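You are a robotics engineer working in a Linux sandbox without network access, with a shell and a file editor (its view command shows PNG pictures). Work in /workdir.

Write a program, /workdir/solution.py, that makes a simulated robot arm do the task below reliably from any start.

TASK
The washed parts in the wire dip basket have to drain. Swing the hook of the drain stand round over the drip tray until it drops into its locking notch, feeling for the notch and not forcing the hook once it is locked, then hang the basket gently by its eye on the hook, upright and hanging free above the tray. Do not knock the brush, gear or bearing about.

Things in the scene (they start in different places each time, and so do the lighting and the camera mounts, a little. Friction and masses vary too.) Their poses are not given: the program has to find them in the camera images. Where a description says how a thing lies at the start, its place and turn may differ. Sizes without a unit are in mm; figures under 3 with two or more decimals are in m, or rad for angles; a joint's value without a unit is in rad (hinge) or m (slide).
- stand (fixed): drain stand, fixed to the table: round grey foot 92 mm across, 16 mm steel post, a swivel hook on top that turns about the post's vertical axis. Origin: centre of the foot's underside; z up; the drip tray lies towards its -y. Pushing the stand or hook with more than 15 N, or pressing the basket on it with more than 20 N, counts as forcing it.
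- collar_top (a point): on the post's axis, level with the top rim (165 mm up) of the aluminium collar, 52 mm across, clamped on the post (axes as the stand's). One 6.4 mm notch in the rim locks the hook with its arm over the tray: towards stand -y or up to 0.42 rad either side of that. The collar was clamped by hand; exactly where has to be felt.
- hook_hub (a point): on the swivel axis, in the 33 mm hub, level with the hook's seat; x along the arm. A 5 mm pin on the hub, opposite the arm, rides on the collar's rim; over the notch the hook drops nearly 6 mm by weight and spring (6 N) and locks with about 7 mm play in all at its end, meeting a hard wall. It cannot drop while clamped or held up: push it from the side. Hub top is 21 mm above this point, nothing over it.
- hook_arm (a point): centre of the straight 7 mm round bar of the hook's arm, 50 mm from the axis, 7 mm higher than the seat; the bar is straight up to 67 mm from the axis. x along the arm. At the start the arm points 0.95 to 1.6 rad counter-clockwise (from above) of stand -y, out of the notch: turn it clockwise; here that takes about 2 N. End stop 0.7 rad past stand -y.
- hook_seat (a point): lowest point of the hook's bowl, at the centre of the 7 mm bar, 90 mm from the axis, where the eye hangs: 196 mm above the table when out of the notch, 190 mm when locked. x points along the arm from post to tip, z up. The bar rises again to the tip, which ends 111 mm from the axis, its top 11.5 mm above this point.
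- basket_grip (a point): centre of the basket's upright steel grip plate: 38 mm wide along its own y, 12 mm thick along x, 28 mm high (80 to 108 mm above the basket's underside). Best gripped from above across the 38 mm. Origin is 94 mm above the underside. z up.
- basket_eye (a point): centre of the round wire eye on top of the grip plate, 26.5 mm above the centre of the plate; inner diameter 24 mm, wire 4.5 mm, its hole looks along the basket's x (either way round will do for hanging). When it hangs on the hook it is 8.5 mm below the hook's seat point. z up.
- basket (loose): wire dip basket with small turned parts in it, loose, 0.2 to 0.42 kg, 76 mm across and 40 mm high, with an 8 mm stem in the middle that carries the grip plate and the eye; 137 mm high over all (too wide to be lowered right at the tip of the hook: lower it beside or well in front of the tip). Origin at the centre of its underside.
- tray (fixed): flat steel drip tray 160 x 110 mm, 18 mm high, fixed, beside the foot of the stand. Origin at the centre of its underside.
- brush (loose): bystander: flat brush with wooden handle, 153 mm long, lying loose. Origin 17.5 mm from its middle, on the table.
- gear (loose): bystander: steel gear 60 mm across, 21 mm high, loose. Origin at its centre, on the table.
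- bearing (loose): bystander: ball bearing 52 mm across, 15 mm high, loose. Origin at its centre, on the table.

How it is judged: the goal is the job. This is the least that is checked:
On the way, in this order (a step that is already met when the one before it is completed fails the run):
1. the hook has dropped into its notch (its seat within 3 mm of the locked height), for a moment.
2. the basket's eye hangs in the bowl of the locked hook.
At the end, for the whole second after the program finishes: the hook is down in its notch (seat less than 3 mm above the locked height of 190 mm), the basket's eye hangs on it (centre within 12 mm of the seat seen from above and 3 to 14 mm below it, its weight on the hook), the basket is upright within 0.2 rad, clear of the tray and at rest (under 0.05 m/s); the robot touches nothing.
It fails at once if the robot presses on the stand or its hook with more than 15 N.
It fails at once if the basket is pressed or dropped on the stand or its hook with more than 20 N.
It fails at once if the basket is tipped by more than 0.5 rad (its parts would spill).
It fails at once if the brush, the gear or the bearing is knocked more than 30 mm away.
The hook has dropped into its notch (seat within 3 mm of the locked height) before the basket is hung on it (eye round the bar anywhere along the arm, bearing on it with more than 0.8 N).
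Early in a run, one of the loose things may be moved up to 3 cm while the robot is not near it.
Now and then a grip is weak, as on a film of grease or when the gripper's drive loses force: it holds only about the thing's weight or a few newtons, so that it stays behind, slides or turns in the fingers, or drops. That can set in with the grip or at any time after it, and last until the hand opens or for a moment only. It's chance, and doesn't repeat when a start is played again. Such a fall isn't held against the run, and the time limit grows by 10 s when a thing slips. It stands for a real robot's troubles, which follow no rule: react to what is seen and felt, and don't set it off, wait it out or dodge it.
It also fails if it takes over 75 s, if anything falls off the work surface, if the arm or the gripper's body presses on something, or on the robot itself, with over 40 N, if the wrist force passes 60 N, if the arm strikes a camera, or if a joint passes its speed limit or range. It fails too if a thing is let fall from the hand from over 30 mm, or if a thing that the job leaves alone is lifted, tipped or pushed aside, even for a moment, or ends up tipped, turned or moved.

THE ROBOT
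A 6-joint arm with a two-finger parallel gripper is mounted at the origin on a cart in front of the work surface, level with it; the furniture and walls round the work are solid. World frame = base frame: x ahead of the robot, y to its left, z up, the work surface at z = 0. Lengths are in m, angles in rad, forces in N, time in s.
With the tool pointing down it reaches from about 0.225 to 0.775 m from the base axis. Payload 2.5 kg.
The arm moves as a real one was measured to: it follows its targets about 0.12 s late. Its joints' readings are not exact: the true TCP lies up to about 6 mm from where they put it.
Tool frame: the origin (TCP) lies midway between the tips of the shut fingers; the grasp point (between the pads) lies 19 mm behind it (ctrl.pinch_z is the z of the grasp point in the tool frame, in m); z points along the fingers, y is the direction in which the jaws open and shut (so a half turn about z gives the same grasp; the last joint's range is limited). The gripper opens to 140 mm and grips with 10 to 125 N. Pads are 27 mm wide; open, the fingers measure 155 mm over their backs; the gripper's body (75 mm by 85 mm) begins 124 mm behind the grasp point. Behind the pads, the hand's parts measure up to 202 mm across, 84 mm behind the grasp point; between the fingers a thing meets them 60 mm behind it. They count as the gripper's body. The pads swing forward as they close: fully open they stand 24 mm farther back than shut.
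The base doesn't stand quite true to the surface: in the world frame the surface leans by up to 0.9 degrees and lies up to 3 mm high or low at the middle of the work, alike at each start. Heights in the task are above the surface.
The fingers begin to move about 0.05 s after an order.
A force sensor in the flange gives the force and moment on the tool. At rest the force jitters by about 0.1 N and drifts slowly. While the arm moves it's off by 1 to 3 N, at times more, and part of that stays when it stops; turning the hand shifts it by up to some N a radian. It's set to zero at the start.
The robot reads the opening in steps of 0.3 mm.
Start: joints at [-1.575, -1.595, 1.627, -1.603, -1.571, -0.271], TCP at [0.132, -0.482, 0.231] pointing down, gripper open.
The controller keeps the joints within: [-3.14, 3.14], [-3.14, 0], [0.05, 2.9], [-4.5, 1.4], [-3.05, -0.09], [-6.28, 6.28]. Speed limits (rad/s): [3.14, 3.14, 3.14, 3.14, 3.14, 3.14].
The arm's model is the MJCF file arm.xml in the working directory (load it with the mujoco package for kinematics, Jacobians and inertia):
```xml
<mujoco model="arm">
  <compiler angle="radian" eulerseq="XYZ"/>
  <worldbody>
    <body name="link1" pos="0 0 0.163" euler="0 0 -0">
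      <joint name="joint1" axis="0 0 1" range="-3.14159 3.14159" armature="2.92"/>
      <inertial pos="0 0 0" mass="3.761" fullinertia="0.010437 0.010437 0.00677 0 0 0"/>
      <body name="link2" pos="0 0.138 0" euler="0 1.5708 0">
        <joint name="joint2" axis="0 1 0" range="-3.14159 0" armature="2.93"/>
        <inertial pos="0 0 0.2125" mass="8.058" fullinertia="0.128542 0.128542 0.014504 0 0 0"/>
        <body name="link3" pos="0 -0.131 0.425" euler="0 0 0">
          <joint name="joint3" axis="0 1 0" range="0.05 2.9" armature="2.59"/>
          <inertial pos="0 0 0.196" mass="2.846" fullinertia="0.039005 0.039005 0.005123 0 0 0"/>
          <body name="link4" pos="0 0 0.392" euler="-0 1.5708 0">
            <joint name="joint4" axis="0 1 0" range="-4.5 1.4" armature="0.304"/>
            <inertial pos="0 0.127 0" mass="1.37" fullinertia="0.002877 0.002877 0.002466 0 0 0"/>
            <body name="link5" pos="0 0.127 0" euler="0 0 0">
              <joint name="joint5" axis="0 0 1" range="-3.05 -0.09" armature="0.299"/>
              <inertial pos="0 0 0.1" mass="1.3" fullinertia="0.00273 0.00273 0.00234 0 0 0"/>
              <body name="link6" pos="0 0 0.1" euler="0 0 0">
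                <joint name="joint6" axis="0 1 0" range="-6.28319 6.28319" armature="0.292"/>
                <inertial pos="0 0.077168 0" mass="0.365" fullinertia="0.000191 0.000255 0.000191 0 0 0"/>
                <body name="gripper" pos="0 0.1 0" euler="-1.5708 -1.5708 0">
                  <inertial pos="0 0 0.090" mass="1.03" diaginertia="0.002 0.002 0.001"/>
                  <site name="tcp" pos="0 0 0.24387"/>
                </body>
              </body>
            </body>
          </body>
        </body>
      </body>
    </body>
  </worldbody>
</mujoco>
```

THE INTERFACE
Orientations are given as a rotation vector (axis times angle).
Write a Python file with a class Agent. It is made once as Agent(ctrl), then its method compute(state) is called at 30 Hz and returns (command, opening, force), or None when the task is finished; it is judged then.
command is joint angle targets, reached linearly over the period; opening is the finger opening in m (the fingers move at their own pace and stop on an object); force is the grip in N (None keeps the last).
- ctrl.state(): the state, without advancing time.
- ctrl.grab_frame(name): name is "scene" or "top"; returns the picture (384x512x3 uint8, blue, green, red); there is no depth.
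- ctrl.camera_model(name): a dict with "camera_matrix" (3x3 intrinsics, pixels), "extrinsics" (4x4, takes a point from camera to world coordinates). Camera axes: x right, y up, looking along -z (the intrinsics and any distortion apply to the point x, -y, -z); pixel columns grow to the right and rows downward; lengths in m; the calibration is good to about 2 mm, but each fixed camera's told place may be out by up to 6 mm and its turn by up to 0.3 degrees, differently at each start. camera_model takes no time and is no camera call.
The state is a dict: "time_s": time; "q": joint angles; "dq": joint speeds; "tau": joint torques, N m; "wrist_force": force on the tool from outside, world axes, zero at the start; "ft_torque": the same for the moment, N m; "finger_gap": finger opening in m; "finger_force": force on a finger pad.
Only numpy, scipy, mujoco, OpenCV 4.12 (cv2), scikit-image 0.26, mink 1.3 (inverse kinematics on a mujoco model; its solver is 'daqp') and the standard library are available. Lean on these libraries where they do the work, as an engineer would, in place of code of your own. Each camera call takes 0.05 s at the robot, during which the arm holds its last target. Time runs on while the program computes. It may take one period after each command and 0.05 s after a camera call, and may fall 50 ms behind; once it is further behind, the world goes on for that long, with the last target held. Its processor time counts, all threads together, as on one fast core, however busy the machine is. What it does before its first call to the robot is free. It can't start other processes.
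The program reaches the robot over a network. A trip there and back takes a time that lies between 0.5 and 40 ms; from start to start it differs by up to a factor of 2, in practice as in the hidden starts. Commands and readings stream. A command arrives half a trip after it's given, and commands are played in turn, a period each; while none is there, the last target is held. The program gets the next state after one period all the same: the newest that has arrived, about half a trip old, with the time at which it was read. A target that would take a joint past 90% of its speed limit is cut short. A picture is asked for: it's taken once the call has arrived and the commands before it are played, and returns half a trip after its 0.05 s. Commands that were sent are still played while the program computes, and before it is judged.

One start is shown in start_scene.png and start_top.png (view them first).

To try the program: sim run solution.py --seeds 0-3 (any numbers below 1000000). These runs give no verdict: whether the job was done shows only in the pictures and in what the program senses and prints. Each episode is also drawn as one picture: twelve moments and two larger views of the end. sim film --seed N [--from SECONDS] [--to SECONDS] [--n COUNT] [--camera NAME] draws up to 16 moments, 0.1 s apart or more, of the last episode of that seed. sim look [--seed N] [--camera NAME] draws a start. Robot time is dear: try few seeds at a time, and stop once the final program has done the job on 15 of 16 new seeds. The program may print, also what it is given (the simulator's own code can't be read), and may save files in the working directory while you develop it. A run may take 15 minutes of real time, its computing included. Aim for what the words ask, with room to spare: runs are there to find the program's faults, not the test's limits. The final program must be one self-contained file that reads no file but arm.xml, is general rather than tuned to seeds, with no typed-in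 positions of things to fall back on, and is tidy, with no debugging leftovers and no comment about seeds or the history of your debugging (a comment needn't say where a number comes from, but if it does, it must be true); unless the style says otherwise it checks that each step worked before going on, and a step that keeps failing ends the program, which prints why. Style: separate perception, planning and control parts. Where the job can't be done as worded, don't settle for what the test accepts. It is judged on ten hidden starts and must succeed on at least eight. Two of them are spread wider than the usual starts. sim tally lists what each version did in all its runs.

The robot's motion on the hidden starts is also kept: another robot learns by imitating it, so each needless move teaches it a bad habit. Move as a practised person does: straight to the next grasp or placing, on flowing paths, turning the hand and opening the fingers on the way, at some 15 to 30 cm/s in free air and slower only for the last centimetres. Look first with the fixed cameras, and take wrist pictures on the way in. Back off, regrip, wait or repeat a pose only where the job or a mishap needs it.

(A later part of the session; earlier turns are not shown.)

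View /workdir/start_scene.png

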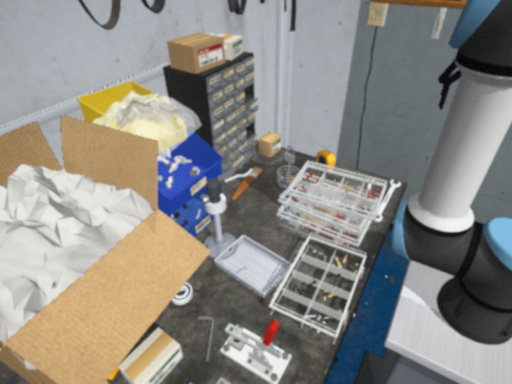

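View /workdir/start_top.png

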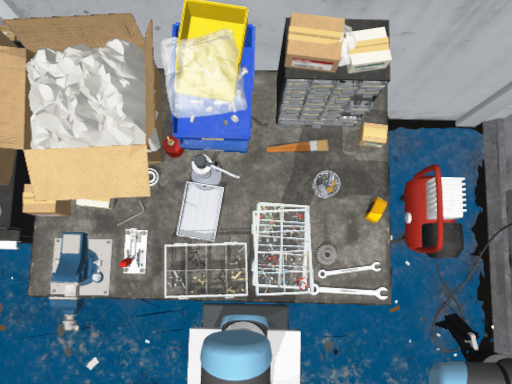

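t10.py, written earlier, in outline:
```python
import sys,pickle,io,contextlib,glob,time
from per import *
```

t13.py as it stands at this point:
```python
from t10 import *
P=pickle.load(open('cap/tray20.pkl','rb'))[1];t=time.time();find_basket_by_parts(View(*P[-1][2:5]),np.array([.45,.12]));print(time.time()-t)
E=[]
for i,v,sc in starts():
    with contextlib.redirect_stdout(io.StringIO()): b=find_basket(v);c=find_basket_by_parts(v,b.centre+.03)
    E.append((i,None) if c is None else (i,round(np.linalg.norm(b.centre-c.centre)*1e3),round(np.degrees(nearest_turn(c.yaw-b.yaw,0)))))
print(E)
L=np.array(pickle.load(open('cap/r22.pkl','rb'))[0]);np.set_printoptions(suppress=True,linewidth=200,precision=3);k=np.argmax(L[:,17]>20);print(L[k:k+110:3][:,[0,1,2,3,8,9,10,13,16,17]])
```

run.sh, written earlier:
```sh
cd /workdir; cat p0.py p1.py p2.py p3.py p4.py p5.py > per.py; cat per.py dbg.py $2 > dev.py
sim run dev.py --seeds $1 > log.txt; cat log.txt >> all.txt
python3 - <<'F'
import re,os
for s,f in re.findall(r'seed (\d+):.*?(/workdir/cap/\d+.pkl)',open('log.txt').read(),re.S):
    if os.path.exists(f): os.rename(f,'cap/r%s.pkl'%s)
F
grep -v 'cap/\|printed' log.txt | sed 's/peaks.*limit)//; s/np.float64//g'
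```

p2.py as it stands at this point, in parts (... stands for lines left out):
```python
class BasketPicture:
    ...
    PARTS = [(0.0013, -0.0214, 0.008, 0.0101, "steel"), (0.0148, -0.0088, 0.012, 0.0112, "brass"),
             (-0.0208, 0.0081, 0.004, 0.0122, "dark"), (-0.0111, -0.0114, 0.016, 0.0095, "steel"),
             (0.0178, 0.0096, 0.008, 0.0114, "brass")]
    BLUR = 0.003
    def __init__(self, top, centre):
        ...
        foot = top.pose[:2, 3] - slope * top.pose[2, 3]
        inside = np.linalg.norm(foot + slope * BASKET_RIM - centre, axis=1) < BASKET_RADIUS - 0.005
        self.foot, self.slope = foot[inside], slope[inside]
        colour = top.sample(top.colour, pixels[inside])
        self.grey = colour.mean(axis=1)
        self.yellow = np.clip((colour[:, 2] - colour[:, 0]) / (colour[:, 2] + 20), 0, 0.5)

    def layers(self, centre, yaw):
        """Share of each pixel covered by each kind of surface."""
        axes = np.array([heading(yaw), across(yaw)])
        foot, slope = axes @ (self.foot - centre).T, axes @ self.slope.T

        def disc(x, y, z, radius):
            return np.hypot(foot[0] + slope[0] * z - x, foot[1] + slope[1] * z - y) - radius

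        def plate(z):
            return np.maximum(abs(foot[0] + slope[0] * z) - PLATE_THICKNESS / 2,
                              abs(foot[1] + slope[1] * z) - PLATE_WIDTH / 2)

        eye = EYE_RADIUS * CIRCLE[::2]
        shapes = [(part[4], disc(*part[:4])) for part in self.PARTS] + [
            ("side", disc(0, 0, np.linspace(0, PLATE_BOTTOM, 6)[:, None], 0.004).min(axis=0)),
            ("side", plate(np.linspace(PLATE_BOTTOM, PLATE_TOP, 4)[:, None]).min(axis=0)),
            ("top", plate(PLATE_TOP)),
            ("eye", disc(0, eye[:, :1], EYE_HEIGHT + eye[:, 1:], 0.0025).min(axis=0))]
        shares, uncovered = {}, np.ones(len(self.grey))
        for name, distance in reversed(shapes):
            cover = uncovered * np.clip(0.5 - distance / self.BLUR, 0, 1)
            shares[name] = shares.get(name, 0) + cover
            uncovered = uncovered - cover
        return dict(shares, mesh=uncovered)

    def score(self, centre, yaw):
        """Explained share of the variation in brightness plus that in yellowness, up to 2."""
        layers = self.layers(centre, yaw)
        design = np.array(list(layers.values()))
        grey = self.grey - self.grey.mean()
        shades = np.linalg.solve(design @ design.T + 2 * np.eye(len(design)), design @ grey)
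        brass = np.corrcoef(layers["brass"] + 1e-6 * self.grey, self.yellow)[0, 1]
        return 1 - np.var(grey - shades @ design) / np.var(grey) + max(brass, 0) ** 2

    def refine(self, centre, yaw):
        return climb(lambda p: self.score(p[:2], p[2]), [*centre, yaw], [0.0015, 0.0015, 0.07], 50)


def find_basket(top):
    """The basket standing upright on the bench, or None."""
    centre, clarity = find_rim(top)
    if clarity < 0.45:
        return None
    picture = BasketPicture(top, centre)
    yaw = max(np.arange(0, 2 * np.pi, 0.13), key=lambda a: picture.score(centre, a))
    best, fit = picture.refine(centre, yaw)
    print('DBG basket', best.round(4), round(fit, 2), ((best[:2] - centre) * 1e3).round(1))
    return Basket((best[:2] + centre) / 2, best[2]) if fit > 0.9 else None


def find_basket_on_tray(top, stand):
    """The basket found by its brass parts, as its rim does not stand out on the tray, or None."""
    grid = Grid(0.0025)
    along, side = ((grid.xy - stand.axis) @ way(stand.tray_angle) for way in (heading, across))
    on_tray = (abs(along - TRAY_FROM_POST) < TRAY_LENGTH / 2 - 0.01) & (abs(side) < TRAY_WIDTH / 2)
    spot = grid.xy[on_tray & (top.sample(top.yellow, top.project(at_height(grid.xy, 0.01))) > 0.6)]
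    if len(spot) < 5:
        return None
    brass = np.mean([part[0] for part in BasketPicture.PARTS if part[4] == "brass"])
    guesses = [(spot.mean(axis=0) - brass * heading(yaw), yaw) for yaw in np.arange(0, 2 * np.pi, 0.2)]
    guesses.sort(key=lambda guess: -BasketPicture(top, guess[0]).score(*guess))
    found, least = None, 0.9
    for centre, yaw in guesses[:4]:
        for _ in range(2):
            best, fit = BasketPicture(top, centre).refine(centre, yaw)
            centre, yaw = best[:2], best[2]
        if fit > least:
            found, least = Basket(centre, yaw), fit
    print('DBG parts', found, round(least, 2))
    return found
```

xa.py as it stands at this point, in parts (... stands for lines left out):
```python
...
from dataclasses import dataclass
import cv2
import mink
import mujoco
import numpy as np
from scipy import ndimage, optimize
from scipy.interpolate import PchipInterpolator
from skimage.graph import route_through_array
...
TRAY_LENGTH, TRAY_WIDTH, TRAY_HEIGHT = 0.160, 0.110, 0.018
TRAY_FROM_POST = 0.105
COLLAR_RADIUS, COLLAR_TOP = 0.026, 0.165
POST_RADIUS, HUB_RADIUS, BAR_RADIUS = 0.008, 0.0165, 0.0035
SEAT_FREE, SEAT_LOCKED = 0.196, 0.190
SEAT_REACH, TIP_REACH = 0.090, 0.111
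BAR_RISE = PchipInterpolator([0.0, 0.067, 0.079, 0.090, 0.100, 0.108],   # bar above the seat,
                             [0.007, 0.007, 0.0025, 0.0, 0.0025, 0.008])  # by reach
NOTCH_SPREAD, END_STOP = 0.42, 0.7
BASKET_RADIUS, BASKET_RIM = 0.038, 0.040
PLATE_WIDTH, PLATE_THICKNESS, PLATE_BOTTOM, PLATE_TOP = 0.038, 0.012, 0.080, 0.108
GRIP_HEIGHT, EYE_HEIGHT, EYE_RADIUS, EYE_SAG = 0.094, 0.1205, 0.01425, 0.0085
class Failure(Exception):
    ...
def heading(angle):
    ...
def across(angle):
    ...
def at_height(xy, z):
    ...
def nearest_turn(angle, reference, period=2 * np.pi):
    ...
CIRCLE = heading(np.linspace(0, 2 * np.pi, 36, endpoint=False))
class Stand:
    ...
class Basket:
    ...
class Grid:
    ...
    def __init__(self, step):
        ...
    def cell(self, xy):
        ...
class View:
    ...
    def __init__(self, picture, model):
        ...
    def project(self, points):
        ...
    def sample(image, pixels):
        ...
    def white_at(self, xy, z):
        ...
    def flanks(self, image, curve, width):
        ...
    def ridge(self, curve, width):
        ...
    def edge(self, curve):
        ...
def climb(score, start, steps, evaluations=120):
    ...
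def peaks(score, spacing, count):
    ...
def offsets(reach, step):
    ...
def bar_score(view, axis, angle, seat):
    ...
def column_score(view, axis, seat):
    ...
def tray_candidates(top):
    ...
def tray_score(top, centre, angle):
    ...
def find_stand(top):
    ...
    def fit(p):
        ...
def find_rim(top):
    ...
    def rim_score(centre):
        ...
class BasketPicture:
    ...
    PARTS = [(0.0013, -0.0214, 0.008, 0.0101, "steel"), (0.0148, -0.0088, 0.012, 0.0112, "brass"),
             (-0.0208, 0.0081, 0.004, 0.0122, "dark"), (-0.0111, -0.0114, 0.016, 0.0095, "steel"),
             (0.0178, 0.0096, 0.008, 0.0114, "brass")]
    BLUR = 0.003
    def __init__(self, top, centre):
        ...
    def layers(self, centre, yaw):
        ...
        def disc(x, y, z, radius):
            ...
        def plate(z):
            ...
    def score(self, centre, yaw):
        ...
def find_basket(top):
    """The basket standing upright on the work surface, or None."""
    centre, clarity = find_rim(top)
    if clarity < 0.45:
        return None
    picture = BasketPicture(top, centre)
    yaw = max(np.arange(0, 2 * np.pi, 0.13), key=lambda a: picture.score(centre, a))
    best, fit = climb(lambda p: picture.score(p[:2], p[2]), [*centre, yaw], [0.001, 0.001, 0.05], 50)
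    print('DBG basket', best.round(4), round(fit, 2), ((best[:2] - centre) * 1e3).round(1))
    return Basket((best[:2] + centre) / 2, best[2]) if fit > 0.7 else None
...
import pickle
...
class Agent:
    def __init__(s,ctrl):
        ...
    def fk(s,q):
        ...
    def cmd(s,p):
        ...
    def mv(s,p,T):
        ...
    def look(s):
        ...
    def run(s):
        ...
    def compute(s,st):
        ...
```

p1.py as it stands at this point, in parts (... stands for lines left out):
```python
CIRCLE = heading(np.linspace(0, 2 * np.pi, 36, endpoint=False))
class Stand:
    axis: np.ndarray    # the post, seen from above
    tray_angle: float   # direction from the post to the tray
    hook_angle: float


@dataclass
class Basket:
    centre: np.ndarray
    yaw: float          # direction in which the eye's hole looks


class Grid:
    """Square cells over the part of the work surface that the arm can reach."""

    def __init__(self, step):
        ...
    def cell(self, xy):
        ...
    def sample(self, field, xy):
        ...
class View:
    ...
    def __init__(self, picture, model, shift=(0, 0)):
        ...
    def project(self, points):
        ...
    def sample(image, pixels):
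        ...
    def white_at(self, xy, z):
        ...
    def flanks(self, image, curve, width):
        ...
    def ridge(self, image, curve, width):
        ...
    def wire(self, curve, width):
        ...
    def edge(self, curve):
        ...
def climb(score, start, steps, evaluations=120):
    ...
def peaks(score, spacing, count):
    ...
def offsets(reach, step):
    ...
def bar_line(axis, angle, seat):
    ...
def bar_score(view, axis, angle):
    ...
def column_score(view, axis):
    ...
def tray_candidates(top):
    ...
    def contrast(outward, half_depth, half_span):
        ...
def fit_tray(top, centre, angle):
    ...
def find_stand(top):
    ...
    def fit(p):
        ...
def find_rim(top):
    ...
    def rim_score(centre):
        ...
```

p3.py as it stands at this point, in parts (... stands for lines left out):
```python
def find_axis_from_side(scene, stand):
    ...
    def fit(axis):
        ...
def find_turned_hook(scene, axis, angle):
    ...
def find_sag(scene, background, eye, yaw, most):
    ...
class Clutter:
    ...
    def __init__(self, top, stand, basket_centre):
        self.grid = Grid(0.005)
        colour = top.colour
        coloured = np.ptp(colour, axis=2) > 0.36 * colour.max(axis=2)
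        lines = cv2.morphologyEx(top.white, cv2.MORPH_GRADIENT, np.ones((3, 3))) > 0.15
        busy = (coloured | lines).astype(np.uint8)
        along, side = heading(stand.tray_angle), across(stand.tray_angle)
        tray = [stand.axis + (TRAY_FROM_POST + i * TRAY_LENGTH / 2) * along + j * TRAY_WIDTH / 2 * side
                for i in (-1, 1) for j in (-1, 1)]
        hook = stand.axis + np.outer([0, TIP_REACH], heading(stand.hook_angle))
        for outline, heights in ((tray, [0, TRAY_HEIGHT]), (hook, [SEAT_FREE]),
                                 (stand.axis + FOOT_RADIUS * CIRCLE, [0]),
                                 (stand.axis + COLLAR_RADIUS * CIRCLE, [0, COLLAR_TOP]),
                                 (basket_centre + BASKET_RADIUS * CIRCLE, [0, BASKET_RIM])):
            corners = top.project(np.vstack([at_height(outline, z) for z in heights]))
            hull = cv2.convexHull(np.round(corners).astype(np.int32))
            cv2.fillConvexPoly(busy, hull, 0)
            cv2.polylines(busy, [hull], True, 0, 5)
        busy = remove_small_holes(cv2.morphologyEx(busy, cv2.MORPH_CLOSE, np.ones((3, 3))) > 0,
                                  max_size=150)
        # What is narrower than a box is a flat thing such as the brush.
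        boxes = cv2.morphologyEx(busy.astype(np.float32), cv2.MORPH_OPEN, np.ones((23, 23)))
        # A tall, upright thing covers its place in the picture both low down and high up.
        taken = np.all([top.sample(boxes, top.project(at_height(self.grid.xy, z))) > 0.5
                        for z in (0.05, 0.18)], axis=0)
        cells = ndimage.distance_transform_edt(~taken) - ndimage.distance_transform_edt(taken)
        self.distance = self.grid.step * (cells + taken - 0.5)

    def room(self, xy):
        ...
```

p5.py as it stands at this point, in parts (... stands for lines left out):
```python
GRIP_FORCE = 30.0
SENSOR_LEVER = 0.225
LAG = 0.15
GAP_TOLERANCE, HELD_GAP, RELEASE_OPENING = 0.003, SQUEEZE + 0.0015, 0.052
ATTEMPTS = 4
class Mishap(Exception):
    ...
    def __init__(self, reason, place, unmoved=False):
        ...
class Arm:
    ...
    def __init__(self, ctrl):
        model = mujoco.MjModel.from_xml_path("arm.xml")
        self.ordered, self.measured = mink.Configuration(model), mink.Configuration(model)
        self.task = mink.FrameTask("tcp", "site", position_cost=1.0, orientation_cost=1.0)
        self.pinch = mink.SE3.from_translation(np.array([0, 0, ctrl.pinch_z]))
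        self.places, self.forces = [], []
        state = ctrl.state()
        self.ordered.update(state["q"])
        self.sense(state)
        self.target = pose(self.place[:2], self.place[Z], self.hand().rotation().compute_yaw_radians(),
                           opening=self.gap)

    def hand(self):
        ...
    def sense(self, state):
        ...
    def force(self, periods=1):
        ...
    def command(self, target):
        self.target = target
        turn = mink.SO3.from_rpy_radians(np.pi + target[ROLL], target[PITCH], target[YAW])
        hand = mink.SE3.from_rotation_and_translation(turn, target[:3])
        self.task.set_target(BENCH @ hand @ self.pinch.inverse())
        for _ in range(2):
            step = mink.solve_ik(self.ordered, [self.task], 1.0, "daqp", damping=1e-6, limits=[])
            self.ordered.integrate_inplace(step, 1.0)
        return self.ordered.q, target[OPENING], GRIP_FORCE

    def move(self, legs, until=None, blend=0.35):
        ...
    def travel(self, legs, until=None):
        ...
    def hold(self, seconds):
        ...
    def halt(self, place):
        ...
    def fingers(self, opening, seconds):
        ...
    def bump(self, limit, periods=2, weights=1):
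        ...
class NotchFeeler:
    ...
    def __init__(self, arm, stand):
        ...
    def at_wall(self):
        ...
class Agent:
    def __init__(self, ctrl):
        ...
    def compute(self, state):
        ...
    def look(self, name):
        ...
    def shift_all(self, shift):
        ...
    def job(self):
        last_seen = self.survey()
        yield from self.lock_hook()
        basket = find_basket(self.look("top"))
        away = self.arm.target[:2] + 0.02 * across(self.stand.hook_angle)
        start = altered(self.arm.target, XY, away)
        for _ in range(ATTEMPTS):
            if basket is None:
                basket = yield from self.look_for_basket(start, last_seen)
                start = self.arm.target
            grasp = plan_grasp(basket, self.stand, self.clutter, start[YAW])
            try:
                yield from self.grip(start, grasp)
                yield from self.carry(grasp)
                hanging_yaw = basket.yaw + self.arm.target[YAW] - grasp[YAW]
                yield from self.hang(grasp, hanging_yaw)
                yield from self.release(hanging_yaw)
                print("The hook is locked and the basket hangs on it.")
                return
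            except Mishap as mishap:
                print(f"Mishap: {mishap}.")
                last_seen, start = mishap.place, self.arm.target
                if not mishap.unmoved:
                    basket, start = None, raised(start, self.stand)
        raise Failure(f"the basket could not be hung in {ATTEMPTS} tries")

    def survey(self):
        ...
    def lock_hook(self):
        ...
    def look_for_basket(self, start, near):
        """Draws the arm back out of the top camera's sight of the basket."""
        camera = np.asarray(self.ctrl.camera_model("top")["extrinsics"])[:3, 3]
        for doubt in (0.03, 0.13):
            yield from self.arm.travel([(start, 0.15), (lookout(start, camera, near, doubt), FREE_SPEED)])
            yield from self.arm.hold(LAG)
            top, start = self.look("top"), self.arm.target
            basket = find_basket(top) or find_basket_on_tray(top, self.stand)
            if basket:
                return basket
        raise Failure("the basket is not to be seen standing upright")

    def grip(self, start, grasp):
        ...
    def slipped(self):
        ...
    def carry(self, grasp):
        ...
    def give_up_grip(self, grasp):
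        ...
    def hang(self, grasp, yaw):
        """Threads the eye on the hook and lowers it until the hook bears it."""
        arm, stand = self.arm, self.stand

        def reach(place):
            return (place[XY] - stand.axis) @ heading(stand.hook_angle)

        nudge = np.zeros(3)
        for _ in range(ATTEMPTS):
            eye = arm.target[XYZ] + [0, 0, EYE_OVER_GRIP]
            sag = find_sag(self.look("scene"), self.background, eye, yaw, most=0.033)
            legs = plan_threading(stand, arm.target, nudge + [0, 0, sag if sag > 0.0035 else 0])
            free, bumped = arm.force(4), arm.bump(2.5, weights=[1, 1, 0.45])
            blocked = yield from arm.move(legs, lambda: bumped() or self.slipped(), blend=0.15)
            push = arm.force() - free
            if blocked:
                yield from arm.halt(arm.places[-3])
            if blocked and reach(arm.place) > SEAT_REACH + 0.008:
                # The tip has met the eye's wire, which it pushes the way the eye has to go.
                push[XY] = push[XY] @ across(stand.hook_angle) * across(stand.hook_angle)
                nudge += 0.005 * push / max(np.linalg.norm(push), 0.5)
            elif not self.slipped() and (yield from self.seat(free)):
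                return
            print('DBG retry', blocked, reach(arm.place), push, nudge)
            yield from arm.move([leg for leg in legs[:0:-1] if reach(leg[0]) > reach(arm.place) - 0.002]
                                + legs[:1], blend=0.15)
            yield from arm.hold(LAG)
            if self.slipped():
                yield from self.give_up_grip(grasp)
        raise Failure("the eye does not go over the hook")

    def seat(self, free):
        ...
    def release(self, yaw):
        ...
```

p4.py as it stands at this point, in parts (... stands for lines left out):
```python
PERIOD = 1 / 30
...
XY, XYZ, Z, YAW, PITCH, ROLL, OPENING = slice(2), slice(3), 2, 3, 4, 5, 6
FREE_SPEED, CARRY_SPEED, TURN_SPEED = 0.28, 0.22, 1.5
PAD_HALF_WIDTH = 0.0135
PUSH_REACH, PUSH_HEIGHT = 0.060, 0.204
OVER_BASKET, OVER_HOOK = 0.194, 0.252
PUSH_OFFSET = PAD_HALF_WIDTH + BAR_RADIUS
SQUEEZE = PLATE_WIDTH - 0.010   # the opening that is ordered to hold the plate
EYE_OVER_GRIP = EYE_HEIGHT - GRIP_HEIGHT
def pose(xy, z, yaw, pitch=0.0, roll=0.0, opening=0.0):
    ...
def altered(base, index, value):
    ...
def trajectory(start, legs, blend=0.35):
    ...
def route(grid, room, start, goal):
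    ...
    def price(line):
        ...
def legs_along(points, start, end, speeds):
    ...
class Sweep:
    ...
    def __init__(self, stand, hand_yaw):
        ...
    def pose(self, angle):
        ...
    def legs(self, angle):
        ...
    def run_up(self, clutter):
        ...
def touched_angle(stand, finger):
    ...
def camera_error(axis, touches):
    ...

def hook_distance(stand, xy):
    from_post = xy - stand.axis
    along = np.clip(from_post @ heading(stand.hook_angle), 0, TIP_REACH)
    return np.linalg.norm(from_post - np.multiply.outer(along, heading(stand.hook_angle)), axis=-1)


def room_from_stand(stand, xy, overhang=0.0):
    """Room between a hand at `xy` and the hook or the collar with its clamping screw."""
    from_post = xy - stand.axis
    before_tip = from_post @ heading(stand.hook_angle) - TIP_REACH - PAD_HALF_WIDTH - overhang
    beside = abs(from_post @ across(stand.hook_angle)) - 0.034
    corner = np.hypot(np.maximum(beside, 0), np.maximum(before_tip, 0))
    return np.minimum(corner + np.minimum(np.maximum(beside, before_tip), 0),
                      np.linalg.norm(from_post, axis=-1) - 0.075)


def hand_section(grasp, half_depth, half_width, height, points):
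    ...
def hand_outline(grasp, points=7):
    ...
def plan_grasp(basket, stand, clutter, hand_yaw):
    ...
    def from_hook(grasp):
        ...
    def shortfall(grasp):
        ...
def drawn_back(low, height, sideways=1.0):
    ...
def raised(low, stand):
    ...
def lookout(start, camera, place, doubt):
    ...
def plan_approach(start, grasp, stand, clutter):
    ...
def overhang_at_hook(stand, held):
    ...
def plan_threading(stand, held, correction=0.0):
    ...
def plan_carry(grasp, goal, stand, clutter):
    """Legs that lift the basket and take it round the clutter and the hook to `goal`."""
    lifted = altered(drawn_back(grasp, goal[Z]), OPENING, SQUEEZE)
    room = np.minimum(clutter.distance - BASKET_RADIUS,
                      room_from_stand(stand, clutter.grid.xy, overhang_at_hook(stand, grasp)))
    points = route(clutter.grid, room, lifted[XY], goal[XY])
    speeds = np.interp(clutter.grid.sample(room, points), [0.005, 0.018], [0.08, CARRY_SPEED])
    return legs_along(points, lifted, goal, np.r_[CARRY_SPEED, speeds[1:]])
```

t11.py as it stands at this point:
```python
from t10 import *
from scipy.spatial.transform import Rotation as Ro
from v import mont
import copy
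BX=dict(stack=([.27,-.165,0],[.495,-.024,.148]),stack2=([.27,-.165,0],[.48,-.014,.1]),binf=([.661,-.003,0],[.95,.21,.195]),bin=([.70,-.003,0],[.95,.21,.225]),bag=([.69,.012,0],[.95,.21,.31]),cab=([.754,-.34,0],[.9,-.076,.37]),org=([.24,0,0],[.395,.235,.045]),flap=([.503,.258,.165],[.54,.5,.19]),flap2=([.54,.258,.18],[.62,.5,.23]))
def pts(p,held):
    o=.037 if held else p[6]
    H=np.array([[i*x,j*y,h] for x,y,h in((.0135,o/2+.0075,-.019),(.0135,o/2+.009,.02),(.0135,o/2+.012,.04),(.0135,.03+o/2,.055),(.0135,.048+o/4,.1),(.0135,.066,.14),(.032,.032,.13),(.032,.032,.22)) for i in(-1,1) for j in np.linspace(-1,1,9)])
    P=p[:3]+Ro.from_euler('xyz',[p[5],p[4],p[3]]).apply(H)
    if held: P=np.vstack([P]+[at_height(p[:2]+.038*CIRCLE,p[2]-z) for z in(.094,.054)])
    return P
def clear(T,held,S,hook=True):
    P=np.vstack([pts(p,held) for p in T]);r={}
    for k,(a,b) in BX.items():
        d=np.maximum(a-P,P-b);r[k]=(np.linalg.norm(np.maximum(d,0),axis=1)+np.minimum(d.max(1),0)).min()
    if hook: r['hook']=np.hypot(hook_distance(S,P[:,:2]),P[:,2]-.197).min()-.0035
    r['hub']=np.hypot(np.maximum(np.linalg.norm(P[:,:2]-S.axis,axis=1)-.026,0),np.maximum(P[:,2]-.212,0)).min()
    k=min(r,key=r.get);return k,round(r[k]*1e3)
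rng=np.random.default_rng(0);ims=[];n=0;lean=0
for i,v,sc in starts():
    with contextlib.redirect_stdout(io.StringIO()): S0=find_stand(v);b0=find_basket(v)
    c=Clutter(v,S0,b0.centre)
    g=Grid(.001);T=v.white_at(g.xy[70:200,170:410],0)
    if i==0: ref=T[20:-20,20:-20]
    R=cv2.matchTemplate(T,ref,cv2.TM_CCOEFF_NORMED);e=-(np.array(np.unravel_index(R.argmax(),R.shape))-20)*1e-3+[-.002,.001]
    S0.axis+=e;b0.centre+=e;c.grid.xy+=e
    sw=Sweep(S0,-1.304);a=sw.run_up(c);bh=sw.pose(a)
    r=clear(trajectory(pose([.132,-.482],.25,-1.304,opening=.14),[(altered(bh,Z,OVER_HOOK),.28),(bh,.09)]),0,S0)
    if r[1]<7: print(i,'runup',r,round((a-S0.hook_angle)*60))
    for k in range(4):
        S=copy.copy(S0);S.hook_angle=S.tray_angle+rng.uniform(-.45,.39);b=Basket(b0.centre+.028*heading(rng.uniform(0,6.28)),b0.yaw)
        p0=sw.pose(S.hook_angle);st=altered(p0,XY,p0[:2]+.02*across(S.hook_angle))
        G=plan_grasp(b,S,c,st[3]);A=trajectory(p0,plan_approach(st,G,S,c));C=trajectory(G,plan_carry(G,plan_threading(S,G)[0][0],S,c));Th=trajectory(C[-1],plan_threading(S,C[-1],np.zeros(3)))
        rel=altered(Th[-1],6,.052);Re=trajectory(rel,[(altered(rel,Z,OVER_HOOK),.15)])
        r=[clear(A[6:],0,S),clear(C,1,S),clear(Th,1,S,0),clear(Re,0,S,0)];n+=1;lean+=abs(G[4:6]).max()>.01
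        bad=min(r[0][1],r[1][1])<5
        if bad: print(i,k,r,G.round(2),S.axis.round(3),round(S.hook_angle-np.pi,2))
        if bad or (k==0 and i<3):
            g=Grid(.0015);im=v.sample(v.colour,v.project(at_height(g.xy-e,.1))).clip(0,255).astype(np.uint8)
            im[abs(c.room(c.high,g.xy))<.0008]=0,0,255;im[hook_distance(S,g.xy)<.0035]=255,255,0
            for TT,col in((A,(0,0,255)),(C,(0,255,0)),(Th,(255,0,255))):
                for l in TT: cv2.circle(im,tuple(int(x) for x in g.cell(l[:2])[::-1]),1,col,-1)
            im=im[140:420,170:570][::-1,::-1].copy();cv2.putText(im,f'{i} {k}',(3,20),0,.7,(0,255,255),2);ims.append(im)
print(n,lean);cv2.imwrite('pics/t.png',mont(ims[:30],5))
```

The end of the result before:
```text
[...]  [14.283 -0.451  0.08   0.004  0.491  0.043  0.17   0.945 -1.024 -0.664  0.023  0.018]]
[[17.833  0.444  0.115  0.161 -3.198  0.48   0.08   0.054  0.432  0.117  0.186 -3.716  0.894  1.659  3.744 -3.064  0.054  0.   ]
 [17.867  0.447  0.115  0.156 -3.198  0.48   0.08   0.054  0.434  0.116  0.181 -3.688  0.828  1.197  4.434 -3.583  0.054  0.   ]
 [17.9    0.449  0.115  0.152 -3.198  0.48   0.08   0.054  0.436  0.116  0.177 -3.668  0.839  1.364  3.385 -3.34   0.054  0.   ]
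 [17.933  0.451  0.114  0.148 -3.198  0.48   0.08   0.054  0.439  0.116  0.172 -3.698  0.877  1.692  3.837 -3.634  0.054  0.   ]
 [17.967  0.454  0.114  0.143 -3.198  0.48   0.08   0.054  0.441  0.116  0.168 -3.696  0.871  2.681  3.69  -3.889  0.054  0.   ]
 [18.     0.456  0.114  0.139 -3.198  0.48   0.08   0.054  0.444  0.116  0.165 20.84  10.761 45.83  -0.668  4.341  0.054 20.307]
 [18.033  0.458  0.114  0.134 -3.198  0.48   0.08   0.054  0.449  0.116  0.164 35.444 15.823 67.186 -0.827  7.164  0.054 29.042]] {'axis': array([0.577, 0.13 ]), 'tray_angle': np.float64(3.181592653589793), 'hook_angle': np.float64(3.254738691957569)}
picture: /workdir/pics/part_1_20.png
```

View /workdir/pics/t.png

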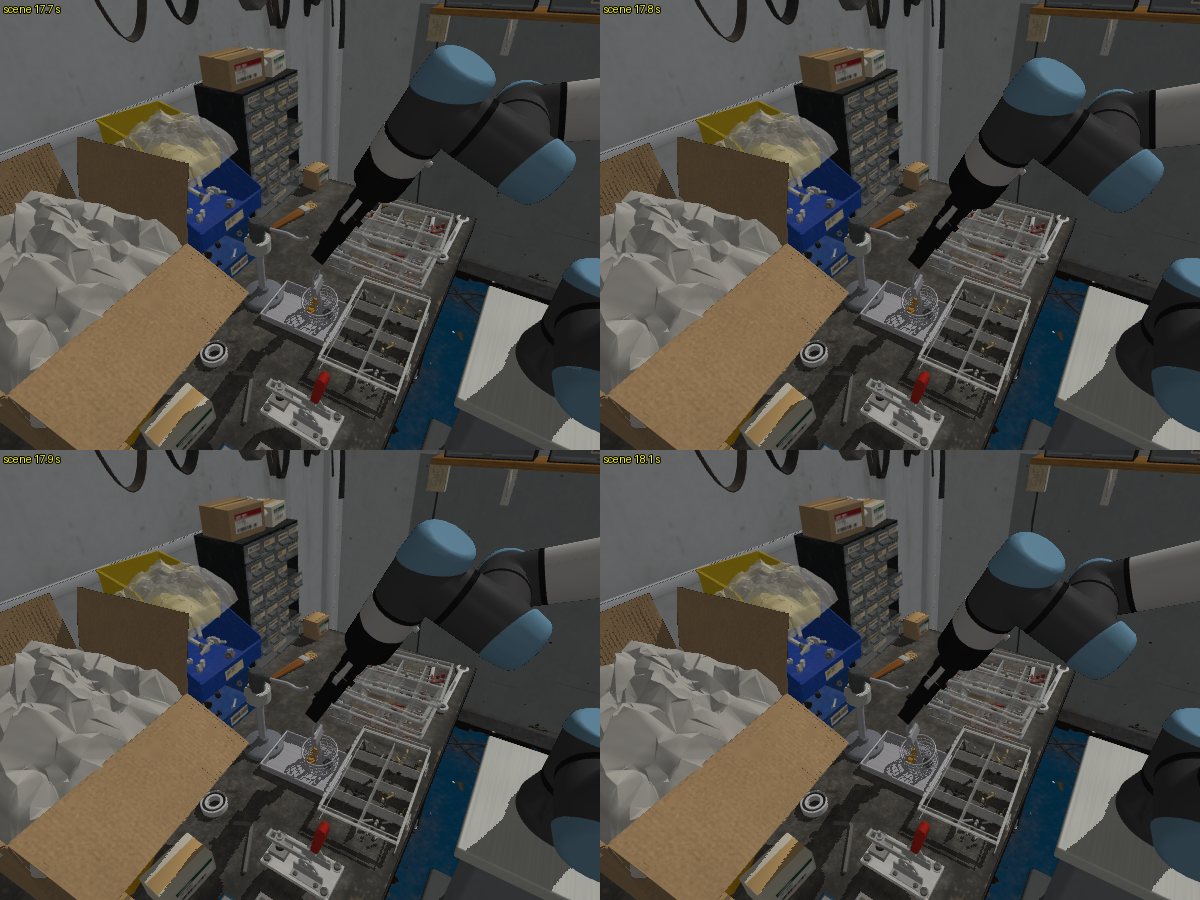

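```bash
cd /workdir; cp cap/r20.pkl cap/tray20b.pkl; python3 - <<'E'
def rep(s,a,b):
    assert a in s,a
    return s.replace(a,b)
s=open('p2.py').read()
s=rep(s,'def layers(self, centre, yaw):','def layers(self, centre, yaw, lean):')
s=rep(s,'axes @ self.slope.T','axes @ (self.slope - lean).T')
s=rep(s,'def score(self, centre, yaw):','def score(self, centre, yaw, lean=0.0):')
s=rep(s,'self.layers(centre, yaw)','self.layers(centre, yaw, lean)')
s=rep(s,'''

    def refine(self, centre, yaw):
        return climb(lambda p: self.score(p[:2], p[2]), [*centre, yaw], [0.0015, 0.0015, 0.07], 50)''','')
s=rep(s,'picture.refine(centre, yaw)','climb(lambda p: picture.score(p[:2], p[2]), [*centre, yaw], [0.001, 0.001, 0.05], 50)')
a=s.index('def find_basket_on_tray')
s=s[:a]+'''def guess_on_tray(top, stand):
    """Likely baskets going by the brass parts alone, as the rim does not stand out on the tray."""
    grid = Grid(0.0025)
    along, side = ((grid.xy - stand.axis) @ way(stand.tray_angle) for way in (heading, across))
    on_tray = (abs(along - TRAY_FROM_POST) < TRAY_LENGTH / 2) & (abs(side) < TRAY_WIDTH / 2 + 0.01)
    spot = grid.xy[on_tray & (top.sample(top.yellow, top.project(at_height(grid.xy, 0.01))) > 0.6)]
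    if len(spot) < 5:
        return []
    brass = np.mean([part[0] for part in BasketPicture.PARTS if part[4] == "brass"])
    guesses = [Basket(np.median(spot, axis=0) - brass * heading(yaw), yaw)
               for yaw in np.arange(0, 2 * np.pi, 0.2)]
    return sorted(guesses, key=lambda b: -BasketPicture(top, b.centre).score(b.centre, b.yaw))[:3]


def find_fallen_basket(top, stand):
    """The basket, which may be on the tray or leaning on an edge, or None."""
    on_bench = find_basket(top)
    found, least = None, 0.9
    for guess in [on_bench] if on_bench else guess_on_tray(top, stand):
        picture = BasketPicture(top, guess.centre)

        def fit(p):
            return picture.score(p[:2], p[2], p[3:]) - 0.3 * np.linalg.norm(p[3:])

        start = max((np.r_[guess.centre, guess.yaw, lean] for lean in offsets(0.25, 0.05).reshape(-1, 2)),
                    key=fit)
        best, quality = climb(fit, start, [0.0015, 0.0015, 0.07, 0.02, 0.02], 150)
        print('DBG fallen', best.round(3), round(quality, 2))
        if quality > least:
            found, least = Basket(best[:2] + PLATE_TOP * best[3:], best[2]), quality
    return found
'''
open('p2.py','w').write(s)
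s=open('p1.py').read()
s=rep(s,'    centre: np.ndarray\n','    centre: np.ndarray  # the grip plate, seen from above\n')
open('p1.py','w').write(s)
s=open('p3.py').read()
s=rep(s,'(0.05, 0.18)','(0.05, 0.11)').replace('both low down and high up','at more than one height')
open('p3.py','w').write(s)
s=open('p5.py').read()
s=rep(s,'''            top, start = self.look("top"), self.arm.target
            basket = find_basket(top) or find_basket_on_tray(top, self.stand)
''','''            basket, start = find_fallen_basket(self.look("top"), self.stand), self.arm.target
''')
s=s.replace('self.place[:2]','self.place[XY]').replace('target[:3]','target[XYZ]').replace('target[:2]','target[XY]')
open('p5.py','w').write(s)
s=open('p4.py').read()
a=s.index('    room = np.minimum(clutter.distance - BASKET_RADIUS')
s=s[:a]+'''    grid, overhang = clutter.grid, overhang_at_hook(stand, grasp)

    def way(end, half_width):
        from_stand = room_from_stand(stand, grid.xy, half_width, overhang)
        # Of the two, the stand is the one that must on no account be touched.
        room = np.min([clutter.distance - BASKET_RADIUS, from_stand, 4 * from_stand - 0.015], axis=0)
        points = route(grid, room, lifted[XY], end[XY])
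        return points, grid.sample(room, points)

    end, finish = goal, []
    points, rooms = way(goal, 0.034)
    near_hook = np.flatnonzero(hook_distance(stand, points) < 0.06)
    if len(points) > 16 and rooms[near_hook].min(initial=1) < 0.004:
        # The hand goes through the gap narrow side on and turns in front of the tip.
        turning = altered(goal, XY, goal[XY] + 0.012 * heading(stand.hook_angle))
        points, rooms = way(turning, 0.026)
        dx, dy = points[-3] - points[-15]
        end = altered(turning, YAW, nearest_turn(np.arctan2(dy, dx) + np.pi / 2, goal[YAW], np.pi))
        finish = [(turning, 0.08), (goal, 0.08)]
    speeds = np.interp(rooms[1:], [0.005, 0.018], [0.08, CARRY_SPEED])
    return legs_along(points, lifted, end, np.r_[CARRY_SPEED, speeds]) + finish
'''
s=rep(s,'xy, overhang=0.0)','xy, half_width=0.034, overhang=0.0)').replace('hook_angle)) - 0.034','hook_angle)) - half_width')
open('p4.py','w').write(s)
E
cat p0.py p1.py p2.py p3.py p4.py p5.py > per.py; sed -i 's/\[.495,-.024,.148\]/[.503,-.014,.148]/' t11.py; sed -i 's/;n+=1;/;n+=1+1000*(len({tuple(l[0][:2]) for l in plan_carry(G,plan_threading(S,G)[0][0],S,c)[-3:]})==2);/' t11.py; python3 t11.py | cut -c1-150
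cat > t13.py <<'E'
from t10 import *
for f in('tray20','tray20b'):
    L,P,st=pickle.load(open(f'cap/{f}.pkl','rb'));t=time.time();print(find_fallen_basket(View(*P[-1][2:5]),Stand(**st)),time.time()-t)
E=[]
for i,v,sc in starts():
    with contextlib.redirect_stdout(io.StringIO()): b=find_basket(v);c=find_fallen_basket(v,None)
    E.append((round(np.linalg.norm(b.centre-c.centre)*1e3),round(np.degrees(nearest_turn(c.yaw-b.yaw,0)))))
print(E)
E
python3 t13.py
```

```text
DBG rim [0.36 0.22 0.31]
DBG fallen [ 0.483  0.102  2.632 -0.062  0.233] 1.27
DBG fallen [ 0.482  0.107  2.792  0.113 -0.016] 1.21
DBG fallen [ 0.48   0.113  3.073  0.148 -0.013] 1.21
Basket(centre=array([0.47642684, 0.12691292]), yaw=np.float64(2.6324510017535334)) 0.5036106109619141
DBG rim [0.23 0.35 0.16]
DBG fallen [ 0.48   0.101  2.678 -0.064  0.238] 1.33
DBG fallen [ 0.48   0.101  2.652 -0.064  0.24 ] 1.29
DBG fallen [ 0.48   0.101  2.663 -0.063  0.239] 1.32
Basket(centre=array([0.47269495, 0.12708476]), yaw=np.float64(2.678390058430908)) 0.48064303398132324
[(1, 0), (1, 1), (1, -1), (1, 0), (0, 0), (1, 0), (0, 0), (1, 0), (1, 0), (1, 0), (1, 0), (0, 0), (1, -1), (0, 0), (1, 1), (1, 0), (1, 0), (1, 0), (0, 0), (2, -1), (0, 1), (1, 0), (1, 0), (1, 0), (0, 0), (1, 0), (1, 0), (1, 2), (0, -1), (0, 0), (0, 0), (1, 0), (0, 1), (3, 0), (0, 0), (0, 0), (0, 0), (1, -1), (1, -1), (2, 1), (0, 1), (1, 2), (0, 1), (1, 1), (0, 0), (1, 0), (1, 0), (1, 0), (1, -1), (2, 0), (1, 0), (1, 0), (1, 0), (0, 0), (1, 0), (1, 0), (1, -1), (2, 0), (1, 0), (1, 0), (0, 0), (0, 0), (1, 0), (1, 0)]
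Traceback (most recent call last):
  File "/workdir/t11.py", line 40, in <module>
    im[abs(c.room(c.high,g.xy))<.0008]=0,0,255;im[hook_distance(S,g.xy)<.0035]=255,255,0
                  ^^^^^^
AttributeError: 'Clutter' object has no attribute 'high'
```

```bash
cd /workdir; sed -i 's/c.room(c.high,g.xy)/c.room(g.xy.reshape(-1,2)).reshape(g.xy.shape[:2])/' t11.py; python3 t11.py | cut -c1-150;  bash run.sh 20 i.py | grep -v 'DBG [sS]tand\|gaps\|DBG hook\|shift'
```

```text
1 2 [('binf', 3), ('binf', 10), ('hub', 26), ('hub', 50)] [ 0.65 -0.07  0.09  0.1   0.    0.    0.06] [0.591 0.17 ] 0.44
13 2 [('hook', 26), ('flap', 2), ('flap2', -5), ('flap2', -6)] [ 0.54 -0.31  0.09 -1.43 -0.08  0.    0.05] [0.599 0.174] -0.55
106 1 [('hook', 26), ('stack', 4), ('hub', 26), ('stack', 48)] [ 0.66 -0.18  0.09 -0.09  0.    0.    0.06] [0.602 0.094] 0.29
118 0 [('hook', 26), ('flap', 2), ('flap2', -3), ('flap2', -5)] [ 0.59 -0.07  0.09 -0.86  0.    0.    0.06] [0.603 0.18 ] -0.42
125 2 [('cab', 1), ('cab', 0), ('hub', 26), ('hub', 44)] [ 0.72 -0.14  0.09 -2.43  0.4   0.2   0.05] [0.599 0.141] -0.12
127 0 [('binf', 4), ('binf', 3), ('hub', 26), ('hub', 46)] [ 0.62  0.01  0.09 -0.71 -0.24  0.2   0.05] [0.572 0.113] 0.25
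127 2 [('binf', 1), ('binf', 1), ('hub', 26), ('hub', 45)] [ 0.62 -0.01  0.09 -0.71 -0.32  0.16  0.05] [0.572 0.113] 0.07
127 3 [('binf', 11), ('stack', 2), ('stack', 18), ('hub', 48)] [ 0.61  0.02  0.09 -0.71 -0.16  0.04  0.05] [0.572 0.113] 0.52
136 2 [('hook', 26), ('stack', 4), ('hub', 26), ('hub', 50)] [ 0.58 -0.14  0.09 -2.63  0.    0.    0.06] [0.572 0.099] -0.07
25 0 [('hook', 26), ('stack', 3), ('hub', 26), ('hub', 50)] [ 0.66 -0.14  0.09 -1.86  0.    0.    0.06] [0.573 0.093] 0.03
25 1 [('hook', 26), ('stack', 4), ('hub', 26), ('hub', 51)] [ 0.67 -0.1   0.09 -1.86  0.    0.08  0.05] [0.573 0.093] -0.2
25 2 [('hook', 26), ('stack', 4), ('hub', 26), ('hub', 50)] [ 0.66 -0.15  0.09 -1.86  0.    0.    0.06] [0.573 0.093] -0.03
25 3 [('hook', 26), ('stack', 4), ('hub', 26), ('hub', 51)] [ 0.66 -0.11  0.09 -1.86  0.    0.    0.06] [0.573 0.093] 0.02
256 47
seed 20: ran (31.55 s, 1.14 s of it while the program computed)
  : {'wrist_N': 36.51, 'joint_speed': 0.69}
    DBG rim [0.7  0.32 0.3 ]
    DBG lock True [0.03 0.07 1.94]
    DBG rim [0.68 0.22 0.35]
    DBG basket [ 0.6071 -0.1648  0.7288] 1.43 [ 0.1 -0.3]
    DBG grasp [ 0.607 -0.165  0.094 -2.413  0.     0.     0.064] 0.0371
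    DBG sag [-2. -3.] 1.11
    INJECT 13.2333
    DBG retry True 0.1262400684775564 [ 0.04091918 -0.3601044   2.89638588] [ 7.00917507e-05 -6.16834166e-04  4.96131059e-03]
    Mishap: the basket slipped in the fingers.
    DBG rim [0.35 0.22 0.16]
    DBG fallen [ 0.477  0.106  2.795  0.085 -0.014] 1.19
    DBG fallen [ 0.479  0.101  2.562 -0.047  0.256] 1.24
    DBG fallen [ 0.478  0.108  2.878  0.113 -0.031] 1.21
    DBG grasp [ 0.474  0.128  0.094 -3.721  0.4    0.     0.054] 0.02809
    Mishap: the fingers did not close on the grip plate.
    DBG rim [0.37 0.23 0.3 ]
    DBG fallen [ 0.499  0.153  3.39  -0.193 -0.12 ] 1.07
    DBG fallen [ 0.494  0.142  3.037 -0.136  0.065] 0.89
    DBG fallen [ 0.499  0.153  3.378 -0.196 -0.116] 1.05
    DBG grasp [ 0.478  0.14   0.094 -2.893  0.48   0.     0.054] 0.0371
    DBG sag [-8. -7.] 0.58
    DBG seat True -4.8
    DBG sag [-8. 65.] 0.18
    The hook is locked and the basket hangs on it.
seed 20 drawn, picture: /workdir/pics/film_90_20.png
1 run
```

View /workdir/pics/film_90_20.png

```bash
cd /workdir; python3 a.py 20; python3 - <<'E'
import pickle,numpy as np
np.set_printoptions(suppress=True,linewidth=200,precision=3)
L=np.array(pickle.load(open('cap/r20.pkl','rb'))[0]);print(L[(L[:,0]>18)&(L[:,0]<20)][::3])
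E
```

View /workdir/pics/t.png

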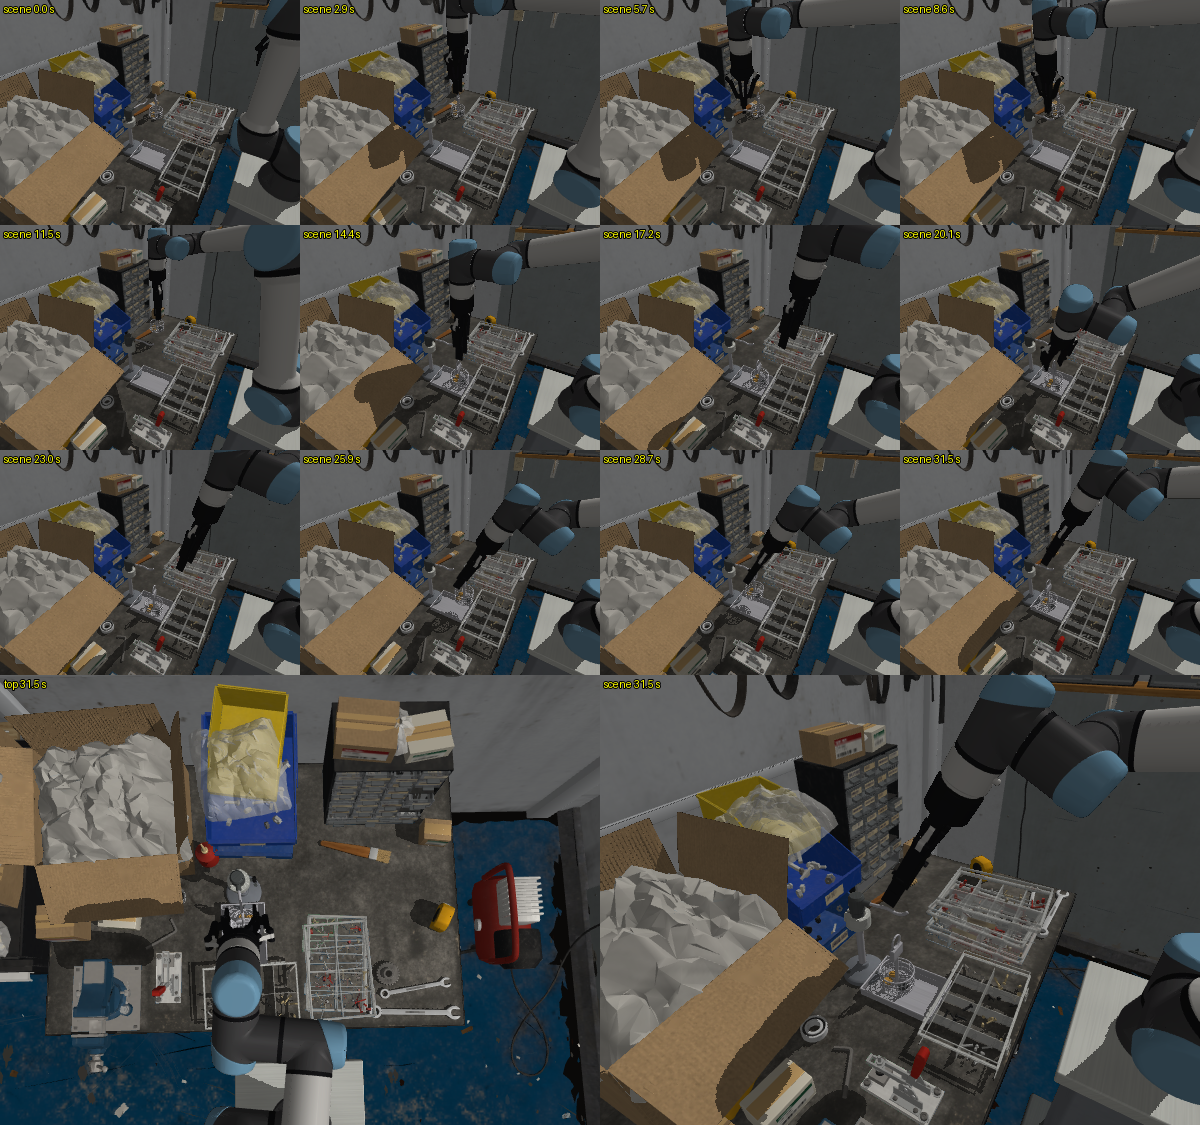

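```text
[[18.025  0.444  0.148  0.177 -3.721  0.4    0.     0.054  0.435  0.154  0.203 -2.55   1.684  1.956  2.733 -5.845  0.054  0.   ]
 [18.125  0.449  0.145  0.164 -3.721  0.4    0.     0.054  0.44   0.151  0.189 -2.557  1.716  1.882  2.289 -5.522  0.054  0.   ]
 [18.225  0.454  0.141  0.15  -3.721  0.4    0.     0.054  0.445  0.147  0.176 -2.582  1.697  2.177  3.223 -5.106  0.054  0.   ]
 [18.325  0.459  0.138  0.136 -3.721  0.4    0.     0.054  0.45   0.144  0.162 -2.598  1.671  1.827  2.942 -5.442  0.054  0.   ]
 [18.425  0.464  0.135  0.123 -3.721  0.4    0.     0.054  0.455  0.141  0.148 -2.501  1.64   2.085  2.661 -5.601  0.054  0.   ]
 [18.525  0.468  0.133  0.112 -3.721  0.4    0.     0.054  0.462  0.138  0.137 12.468 -4.126 59.68  -2.593  6.047  0.054 28.983]
 [18.625  0.471  0.131  0.104 -3.721  0.4    0.     0.054  0.464  0.135  0.122 -2.905  1.299  1.859  2.909 -4.847  0.054  0.174]
 [18.725  0.473  0.129  0.098 -3.721  0.4    0.     0.054  0.468  0.132  0.111 -2.647  1.85   1.038  2.088 -5.264  0.054  0.   ]
 [18.825  0.474  0.129  0.095 -3.721  0.4    0.     0.054  0.471  0.131  0.103 -2.579  1.687  1.121  3.396 -5.358  0.054  0.   ]
 [18.925  0.474  0.128  0.094 -3.721  0.4    0.     0.054  0.473  0.129  0.098 -2.587  1.672  0.924  3.263 -5.272  0.054  0.   ]
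 [19.025  0.474  0.128  0.094 -3.721  0.4    0.     0.049  0.474  0.129  0.095 -2.538  1.667  0.983  3.652 -5.179  0.054  0.   ]
 [19.125  0.474  0.128  0.094 -3.721  0.4    0.     0.041  0.474  0.128  0.094 -2.516  1.679  1.509  3.129 -4.73   0.051  0.   ]
 [19.225  0.474  0.128  0.094 -3.721  0.4    0.     0.033  0.474  0.128  0.094 -2.543  1.684  1.735  3.394 -4.637  0.043  0.   ]
 [19.325  0.474  0.128  0.094 -3.721  0.4    0.     0.028  0.474  0.128  0.094 -2.501  1.706  1.651  3.424 -4.757  0.035  0.   ]
 [19.425  0.474  0.128  0.094 -3.721  0.4    0.     0.031  0.474  0.128  0.094 -2.245  0.969  2.26   3.571 -5.243  0.028  1.187]
 [19.525  0.474  0.128  0.094 -3.721  0.4    0.     0.041  0.474  0.128  0.094 -2.392  1.832  1.695  3.172 -4.726  0.029  0.041]
 [19.625  0.474  0.128  0.094 -3.721  0.4    0.     0.051  0.474  0.128  0.094 -2.532  1.693  1.698  3.15  -4.867  0.038  0.   ]
 [19.725  0.474  0.129  0.095 -3.721  0.4    0.     0.054  0.474  0.128  0.094 -2.558  1.677  1.742  3.187 -4.857  0.048  0.   ]
 [19.825  0.472  0.13   0.1   -3.721  0.4    0.     0.054  0.474  0.128  0.094 -2.542  1.676  1.833  3.007 -4.73   0.054  0.   ]
 [19.925  0.468  0.132  0.11  -3.721  0.4    0.     0.054  0.473  0.129  0.096 -2.568  1.665  1.106  3.477 -4.575  0.054  0.   ]]
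```

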